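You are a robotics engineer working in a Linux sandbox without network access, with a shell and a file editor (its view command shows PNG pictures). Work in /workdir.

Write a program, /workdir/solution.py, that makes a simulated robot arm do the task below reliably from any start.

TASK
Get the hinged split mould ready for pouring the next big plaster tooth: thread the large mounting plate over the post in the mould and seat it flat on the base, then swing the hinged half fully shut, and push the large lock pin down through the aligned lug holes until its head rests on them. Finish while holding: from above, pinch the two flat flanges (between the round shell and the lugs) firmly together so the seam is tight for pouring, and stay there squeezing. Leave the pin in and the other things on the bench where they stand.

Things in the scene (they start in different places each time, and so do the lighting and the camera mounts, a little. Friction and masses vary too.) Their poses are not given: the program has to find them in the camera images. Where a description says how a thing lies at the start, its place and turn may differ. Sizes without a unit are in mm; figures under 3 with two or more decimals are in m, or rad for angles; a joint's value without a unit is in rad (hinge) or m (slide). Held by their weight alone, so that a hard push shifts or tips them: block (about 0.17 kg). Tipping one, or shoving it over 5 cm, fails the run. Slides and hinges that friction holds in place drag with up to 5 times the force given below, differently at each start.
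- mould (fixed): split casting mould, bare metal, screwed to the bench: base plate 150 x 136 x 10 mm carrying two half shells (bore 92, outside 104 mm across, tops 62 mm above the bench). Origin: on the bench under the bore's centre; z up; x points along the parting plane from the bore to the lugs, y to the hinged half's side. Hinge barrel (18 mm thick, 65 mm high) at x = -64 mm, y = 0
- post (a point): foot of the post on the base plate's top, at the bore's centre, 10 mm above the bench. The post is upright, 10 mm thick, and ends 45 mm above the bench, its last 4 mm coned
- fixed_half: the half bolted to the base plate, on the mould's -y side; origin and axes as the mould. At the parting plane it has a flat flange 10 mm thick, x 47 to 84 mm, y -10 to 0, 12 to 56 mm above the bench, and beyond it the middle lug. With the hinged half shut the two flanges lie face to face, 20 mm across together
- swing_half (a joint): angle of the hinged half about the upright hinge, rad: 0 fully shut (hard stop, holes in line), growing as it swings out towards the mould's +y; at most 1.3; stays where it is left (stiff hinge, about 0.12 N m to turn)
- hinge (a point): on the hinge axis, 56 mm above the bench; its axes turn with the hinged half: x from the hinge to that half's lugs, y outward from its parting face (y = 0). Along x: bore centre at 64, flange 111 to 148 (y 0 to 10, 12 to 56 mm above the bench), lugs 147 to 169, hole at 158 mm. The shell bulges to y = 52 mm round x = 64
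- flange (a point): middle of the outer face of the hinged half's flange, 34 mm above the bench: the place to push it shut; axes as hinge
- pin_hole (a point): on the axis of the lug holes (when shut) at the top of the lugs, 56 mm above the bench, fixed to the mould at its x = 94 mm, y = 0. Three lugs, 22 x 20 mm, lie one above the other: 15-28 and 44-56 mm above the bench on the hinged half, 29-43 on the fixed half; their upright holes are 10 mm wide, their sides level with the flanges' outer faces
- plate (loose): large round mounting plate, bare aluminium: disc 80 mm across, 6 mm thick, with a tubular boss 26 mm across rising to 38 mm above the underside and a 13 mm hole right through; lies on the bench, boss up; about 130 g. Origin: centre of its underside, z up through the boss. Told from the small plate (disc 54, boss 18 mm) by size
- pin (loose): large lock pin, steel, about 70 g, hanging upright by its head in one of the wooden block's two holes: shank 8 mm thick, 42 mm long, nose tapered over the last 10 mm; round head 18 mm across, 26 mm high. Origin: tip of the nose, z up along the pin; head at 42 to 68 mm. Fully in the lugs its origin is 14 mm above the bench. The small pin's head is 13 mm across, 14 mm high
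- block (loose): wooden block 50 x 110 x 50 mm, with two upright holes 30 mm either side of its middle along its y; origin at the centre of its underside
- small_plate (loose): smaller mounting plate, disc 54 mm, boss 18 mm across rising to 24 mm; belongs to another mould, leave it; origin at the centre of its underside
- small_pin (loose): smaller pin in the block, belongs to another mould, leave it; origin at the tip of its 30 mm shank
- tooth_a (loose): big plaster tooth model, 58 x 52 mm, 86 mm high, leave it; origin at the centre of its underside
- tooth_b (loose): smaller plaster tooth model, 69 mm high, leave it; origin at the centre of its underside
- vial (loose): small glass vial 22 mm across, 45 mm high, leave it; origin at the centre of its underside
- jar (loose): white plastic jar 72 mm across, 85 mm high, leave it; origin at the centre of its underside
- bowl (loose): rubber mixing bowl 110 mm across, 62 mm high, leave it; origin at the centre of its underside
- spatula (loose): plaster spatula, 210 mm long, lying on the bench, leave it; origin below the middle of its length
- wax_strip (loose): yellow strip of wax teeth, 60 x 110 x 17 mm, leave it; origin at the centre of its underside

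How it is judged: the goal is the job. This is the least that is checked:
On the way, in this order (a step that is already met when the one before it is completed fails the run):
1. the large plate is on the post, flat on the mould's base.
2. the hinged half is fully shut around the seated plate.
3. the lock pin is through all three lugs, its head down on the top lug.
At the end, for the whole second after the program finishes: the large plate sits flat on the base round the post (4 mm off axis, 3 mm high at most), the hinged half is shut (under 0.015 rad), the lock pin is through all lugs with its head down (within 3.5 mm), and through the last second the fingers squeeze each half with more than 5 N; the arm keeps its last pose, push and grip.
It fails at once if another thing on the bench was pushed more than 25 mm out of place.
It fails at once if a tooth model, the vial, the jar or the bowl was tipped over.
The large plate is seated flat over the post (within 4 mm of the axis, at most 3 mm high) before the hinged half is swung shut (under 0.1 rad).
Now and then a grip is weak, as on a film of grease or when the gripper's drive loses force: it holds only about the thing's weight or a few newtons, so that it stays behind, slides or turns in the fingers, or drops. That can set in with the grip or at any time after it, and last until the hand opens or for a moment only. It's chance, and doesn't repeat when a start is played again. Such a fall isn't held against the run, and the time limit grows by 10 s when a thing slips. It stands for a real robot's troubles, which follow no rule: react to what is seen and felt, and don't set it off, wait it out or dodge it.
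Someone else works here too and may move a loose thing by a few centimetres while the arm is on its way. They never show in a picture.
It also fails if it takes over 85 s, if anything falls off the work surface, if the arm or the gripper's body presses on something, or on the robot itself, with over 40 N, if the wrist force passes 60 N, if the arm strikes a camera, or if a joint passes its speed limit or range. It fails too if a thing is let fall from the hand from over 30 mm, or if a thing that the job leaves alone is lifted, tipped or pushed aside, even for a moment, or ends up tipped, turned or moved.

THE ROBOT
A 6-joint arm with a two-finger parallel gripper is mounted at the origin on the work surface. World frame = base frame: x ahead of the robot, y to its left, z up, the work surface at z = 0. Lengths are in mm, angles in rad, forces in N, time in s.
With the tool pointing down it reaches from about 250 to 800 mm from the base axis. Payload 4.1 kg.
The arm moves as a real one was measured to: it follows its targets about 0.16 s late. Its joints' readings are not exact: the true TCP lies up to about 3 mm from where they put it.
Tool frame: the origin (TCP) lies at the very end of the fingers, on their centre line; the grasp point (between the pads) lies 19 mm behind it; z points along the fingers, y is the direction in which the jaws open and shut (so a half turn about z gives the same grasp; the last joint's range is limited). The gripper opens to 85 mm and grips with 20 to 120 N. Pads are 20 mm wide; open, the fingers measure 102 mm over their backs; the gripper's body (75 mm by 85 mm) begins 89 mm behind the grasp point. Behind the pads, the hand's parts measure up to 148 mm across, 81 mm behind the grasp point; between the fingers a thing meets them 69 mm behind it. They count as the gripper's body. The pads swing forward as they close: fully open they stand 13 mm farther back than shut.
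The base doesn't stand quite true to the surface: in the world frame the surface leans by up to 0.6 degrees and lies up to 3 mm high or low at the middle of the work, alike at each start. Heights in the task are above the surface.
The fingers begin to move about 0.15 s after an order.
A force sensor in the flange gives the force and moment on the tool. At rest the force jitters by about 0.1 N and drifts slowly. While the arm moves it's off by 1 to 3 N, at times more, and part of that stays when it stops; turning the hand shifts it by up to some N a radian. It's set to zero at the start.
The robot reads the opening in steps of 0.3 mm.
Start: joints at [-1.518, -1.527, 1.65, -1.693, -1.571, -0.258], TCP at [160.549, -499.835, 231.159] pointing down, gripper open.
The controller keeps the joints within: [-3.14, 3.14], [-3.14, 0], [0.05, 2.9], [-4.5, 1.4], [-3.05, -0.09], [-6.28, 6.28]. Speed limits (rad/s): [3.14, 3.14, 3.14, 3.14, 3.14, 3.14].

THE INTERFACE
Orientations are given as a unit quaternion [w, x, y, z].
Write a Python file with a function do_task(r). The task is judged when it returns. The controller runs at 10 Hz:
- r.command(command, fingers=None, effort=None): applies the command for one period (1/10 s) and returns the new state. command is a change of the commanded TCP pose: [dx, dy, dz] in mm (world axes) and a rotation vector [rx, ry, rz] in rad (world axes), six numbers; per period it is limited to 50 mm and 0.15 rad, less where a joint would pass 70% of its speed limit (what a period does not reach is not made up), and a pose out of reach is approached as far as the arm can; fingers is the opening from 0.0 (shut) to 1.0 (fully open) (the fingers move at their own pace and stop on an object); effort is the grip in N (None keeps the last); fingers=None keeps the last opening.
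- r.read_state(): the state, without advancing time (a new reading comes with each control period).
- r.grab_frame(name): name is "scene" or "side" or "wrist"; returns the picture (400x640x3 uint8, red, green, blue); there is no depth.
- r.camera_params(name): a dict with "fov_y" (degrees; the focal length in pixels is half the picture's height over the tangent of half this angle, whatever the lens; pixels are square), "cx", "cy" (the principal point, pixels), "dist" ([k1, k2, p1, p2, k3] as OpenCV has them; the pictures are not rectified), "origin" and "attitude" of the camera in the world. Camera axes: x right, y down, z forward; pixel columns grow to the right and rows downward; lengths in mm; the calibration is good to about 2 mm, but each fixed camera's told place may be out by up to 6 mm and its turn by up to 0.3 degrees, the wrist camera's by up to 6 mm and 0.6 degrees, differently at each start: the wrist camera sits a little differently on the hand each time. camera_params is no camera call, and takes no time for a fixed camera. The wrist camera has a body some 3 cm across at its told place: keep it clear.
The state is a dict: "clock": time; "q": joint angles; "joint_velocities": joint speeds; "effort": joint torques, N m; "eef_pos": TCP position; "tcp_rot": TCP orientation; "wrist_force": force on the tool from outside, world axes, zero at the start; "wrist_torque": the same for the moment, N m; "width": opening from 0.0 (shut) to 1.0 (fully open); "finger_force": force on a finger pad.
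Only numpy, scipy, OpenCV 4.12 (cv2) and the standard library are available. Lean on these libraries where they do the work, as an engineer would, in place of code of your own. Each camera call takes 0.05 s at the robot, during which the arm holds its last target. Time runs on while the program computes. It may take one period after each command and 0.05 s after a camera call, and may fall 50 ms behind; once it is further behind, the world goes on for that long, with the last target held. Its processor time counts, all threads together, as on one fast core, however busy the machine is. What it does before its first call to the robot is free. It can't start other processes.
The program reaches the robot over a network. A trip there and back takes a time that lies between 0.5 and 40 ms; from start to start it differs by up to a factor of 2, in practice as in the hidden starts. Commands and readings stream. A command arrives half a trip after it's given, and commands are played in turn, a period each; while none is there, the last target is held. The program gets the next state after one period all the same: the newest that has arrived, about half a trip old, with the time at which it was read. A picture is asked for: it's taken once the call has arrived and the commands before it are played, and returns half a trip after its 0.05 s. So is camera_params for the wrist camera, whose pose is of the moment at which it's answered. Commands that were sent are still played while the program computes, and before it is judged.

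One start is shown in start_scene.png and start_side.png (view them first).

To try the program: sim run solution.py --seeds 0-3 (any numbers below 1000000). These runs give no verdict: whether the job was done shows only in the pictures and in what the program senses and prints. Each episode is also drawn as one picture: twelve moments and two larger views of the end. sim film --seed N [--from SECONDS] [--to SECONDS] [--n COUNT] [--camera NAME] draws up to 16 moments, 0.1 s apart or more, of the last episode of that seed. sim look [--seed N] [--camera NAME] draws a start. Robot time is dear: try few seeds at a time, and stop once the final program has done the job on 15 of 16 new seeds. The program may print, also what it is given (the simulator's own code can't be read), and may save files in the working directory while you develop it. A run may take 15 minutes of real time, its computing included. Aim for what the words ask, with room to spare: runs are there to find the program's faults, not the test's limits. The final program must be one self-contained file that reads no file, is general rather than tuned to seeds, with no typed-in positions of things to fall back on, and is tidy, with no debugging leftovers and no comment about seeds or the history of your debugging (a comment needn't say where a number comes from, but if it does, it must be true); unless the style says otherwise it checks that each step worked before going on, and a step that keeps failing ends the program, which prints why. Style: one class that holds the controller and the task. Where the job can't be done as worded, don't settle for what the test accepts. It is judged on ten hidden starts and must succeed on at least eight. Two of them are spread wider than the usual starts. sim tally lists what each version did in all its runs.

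```bash
cd /workdir; ls -la; sim --help; nproc; python3 -c "import sys; print(sys.version)"
```

View /workdir/start_scene.png

View /workdir/start_side.png

```text
total 732
drwxr-xr-x  3 agent agent   4096 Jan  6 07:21 .
drwxr-xr-x 23 root  root    4096 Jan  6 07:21 ..
drwxr-xr-x  2 agent agent   4096 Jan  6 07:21 pics
-rw-r--r--  1 agent agent 356380 Jan  1  1970 start_scene.png
-rw-r--r--  1 agent agent 376254 Jan  1  1970 start_side.png
usage: sim [-h] {run,look,film,tally} ...

positional arguments:
  {run,look,film,tally}

options:
  -h, --help            show this help message and exit
4
3.13.15 (main, Aug  5 2026, 12:25:43) [GCC 15.3.0]
```

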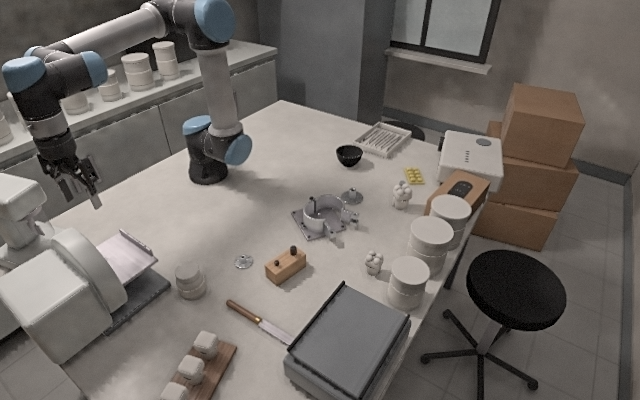

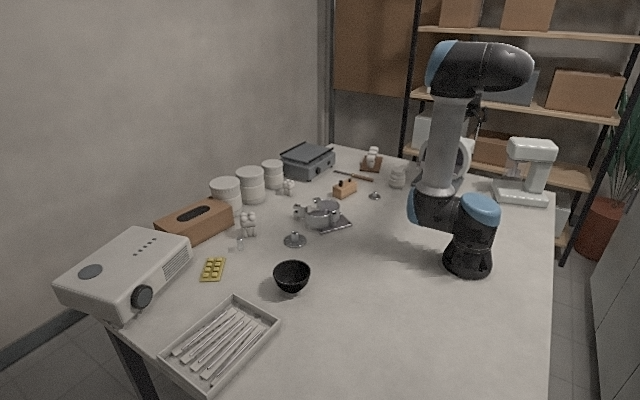

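```bash
cd /workdir; for c in run look film tally; do sim $c --help; done; ls pics; python3 -c "import cv2, scipy, numpy; print(cv2.__version__, scipy.__version__, numpy.__version__)"; pip list 2>/dev/null
```

```text
usage: sim run [-h] [--seeds SEEDS] [--film] program

positional arguments:
  program

options:
  -h, --help     show this help message and exit
  --seeds SEEDS
  --film
usage: sim look [-h] [--seed SEED] [--camera CAMERA]

options:
  -h, --help       show this help message and exit
  --seed SEED
  --camera CAMERA
usage: sim film [-h] [--seed SEED] [--from START] [--to STOP] [--n N]
                [--camera CAMERA]

options:
  -h, --help       show this help message and exit
  --seed SEED
  --from START
  --to STOP
  --n N
  --camera CAMERA
usage: sim tally [-h] [program]

positional arguments:
  program

options:
  -h, --help  show this help message and exit
4.12.0 1.16.1 2.3.5
```

```bash
cd /workdir; for s in 0 1 2 3; do sim look --seed $s; done; sim look --seed 0 --camera wrist; ls -la pics
```

```text
picture: /workdir/pics/look_1.png
picture: /workdir/pics/look_2.png
picture: /workdir/pics/look_3.png
picture: /workdir/pics/look_4.png
picture: /workdir/pics/look_5.png
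total 1708
drwxr-xr-x 2 agent agent   4096 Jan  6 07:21 .
drwxr-xr-x 3 agent agent   4096 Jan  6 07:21 ..
-rw-r--r-- 1 agent agent 344762 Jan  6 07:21 look_1.png
-rw-r--r-- 1 agent agent 354872 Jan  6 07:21 look_2.png
-rw-r--r-- 1 agent agent 353030 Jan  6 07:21 look_3.png
-rw-r--r-- 1 agent agent 352000 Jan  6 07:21 look_4.png
-rw-r--r-- 1 agent agent 323769 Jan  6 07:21 look_5.png
```

```bash
cd /workdir; python3 -c "
import cv2,numpy as np
ims=[cv2.imread(f'pics/look_{i}.png') for i in range(1,5)]
print(ims[0].shape)
cv2.imwrite('m.png',np.vstack([np.hstack(ims[:2]),np.hstack(ims[2:])]))"
```

View /workdir/m.png

View /workdir/pics/look_5.png

```text
(400, 640, 3)
```

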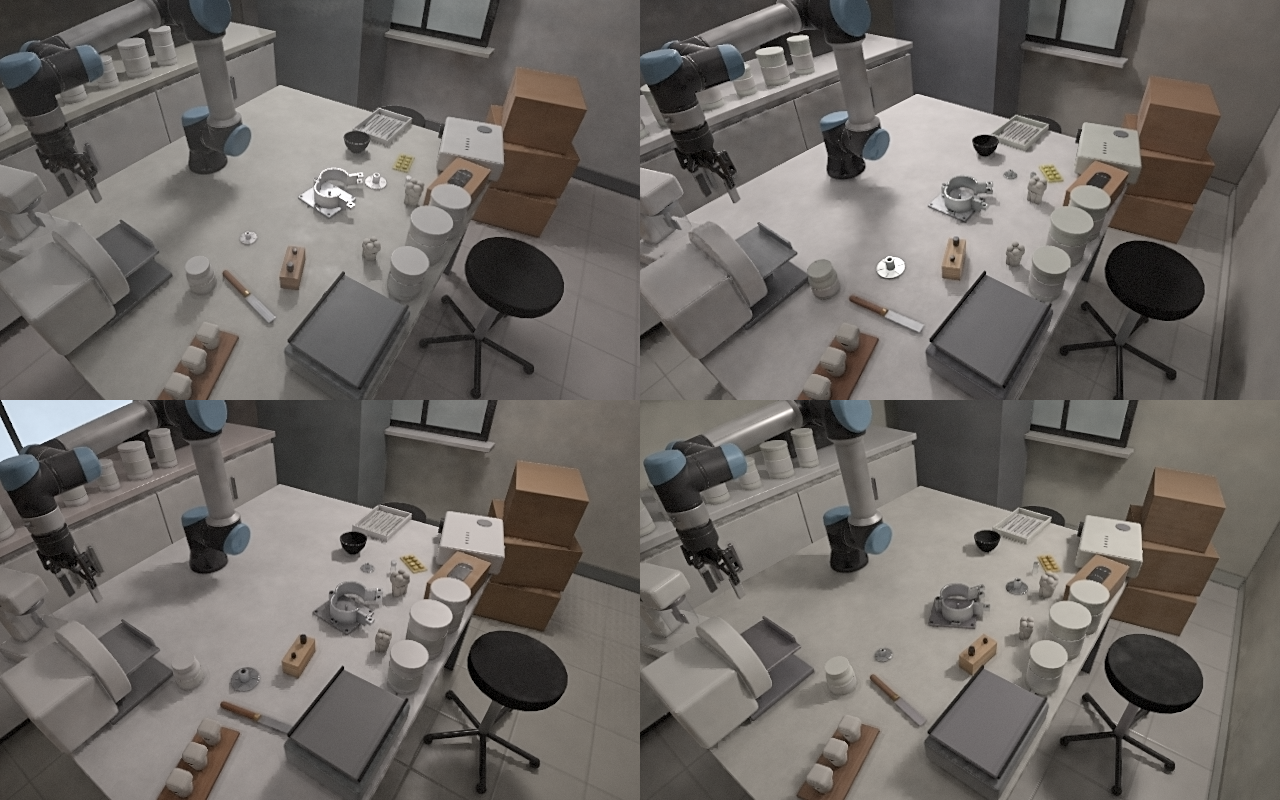

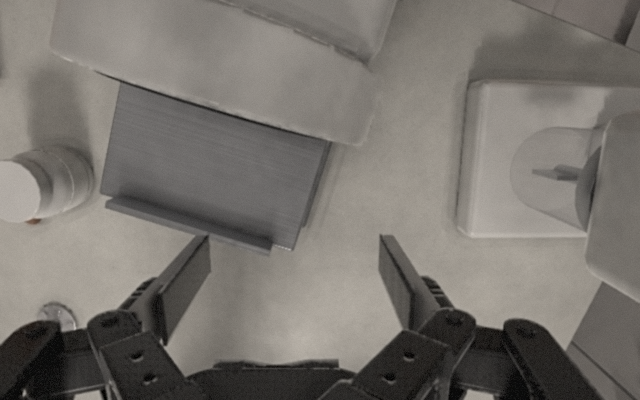

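```bash
mkdir -p /workdir/dev /workdir/data; cd /workdir; cat > dev/probe0.py <<'E'
import numpy as np, cv2, pickle
from scipy.spatial.transform import Rotation as Rot
def do_task(r):
    s=r.read_state(); print(s)
    for n in ("scene","side","wrist"):
        print(n,r.camera_params(n))
    p=r.camera_params("wrist")
    Rt=Rot.from_quat(s["tcp_rot"],scalar_first=True); Rc=Rot.from_quat(p["attitude"],scalar_first=True)
    print(Rt.as_matrix()); print(Rt.inv().apply(np.array(p["origin"])-s["eef_pos"])); print((Rt.inv()*Rc).as_matrix())
    d={n:(r.grab_frame(n),r.camera_params(n)) for n in ("scene","side","wrist")}
    pickle.dump(d,open("data/p0.pkl","wb"))
    print(r.read_state()["clock"])
E
sim run dev/probe0.py --seeds 0
```

```text
seed 0: ran (1.52 s)
  peaks (forces smoothed over 0.04 s; joint_speed as a share of its limit): {'wrist_N': 0.02, 'joint_speed': 0.0}
  printed:
    {'clock': 0.0, 'q': array([-1.518096, -1.527096,  1.649604, -1.6932  , -1.5708  , -0.258108]), 'joint_velocities': array([ 0.00032721, -0.00036673, -0.00094098, -0.00020973, -0.00140653,
            0.00022988]), 'effort': array([ 1.61637963e-01, -2.46313799e+01, -2.29880283e+01, -2.54081446e+00,
            1.08121342e-02,  5.95176487e-03]), 'eef_pos': array([ 160.55095699, -499.83337515,  231.15471583]), 'tcp_rot': array([-3.93136274e-05,  8.08031042e-01, -5.89139909e-01, -3.43341207e-05]), 'wrist_force': array([0., 0., 0.]), 'wrist_torque': array([-6.42732260e-05, -9.04344824e-04,  5.47047589e-04]), 'finger_force': 0.0, 'width': 0.9984074941451989}
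    scene {'fov_y': 57.27604560095748, 'cx': 319.63890918821534, 'cy': 200.884556458568, 'dist': array([-0.06108062,  0.        ,  0.        ,  0.        ,  0.        ]), 'origin': array([1036.42451651, -738.48844909,  816.69733323]), 'attitude': array([-0.4046431 ,  0.86592869,  0.26541085, -0.12644582])}
    side {'fov_y': 61.03891675454404, 'cx': 322.0070146816115, 'cy': 200.83217961074314, 'dist': array([-0.03511883,  0.        ,  0.        ,  0.        ,  0.        ]), 'origin': array([-27.72725802, 955.86367525, 716.6474885 ]), 'attitude': array([ 0.12443976, -0.23869459,  0.83482592, -0.48021382])}
    wrist {'fov_y': 57.43264407607154, 'cx': 314.67855690896005, 'cy': 193.77623052799902, 'dist': array([-0.05210763,  0.        ,  0.        ,  0.        ,  0.        ]), 'origin': array([ 169.95147656, -568.64513903,  419.78038478]), 'attitude': array([-0.0180687 , -0.15333672,  0.9815245 ,  0.11300896])}
    [[ 3.05828333e-01 -9.52086672e-01 -9.16361699e-06]
     [-9.52086666e-01 -3.05828332e-01  1.03988464e-04]
     [-1.01808524e-04 -2.30780611e-05 -9.99999995e-01]]
    [  68.37052294   12.09013344 -188.63291287]
    [[-7.73809809e-04 -9.73828046e-01 -2.27284707e-01]
     [ 9.99999351e-01 -9.43560027e-04  6.38212367e-04]
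     [-8.35965866e-04 -2.27284065e-01  9.73828144e-01]]
    0.225
1 run
```

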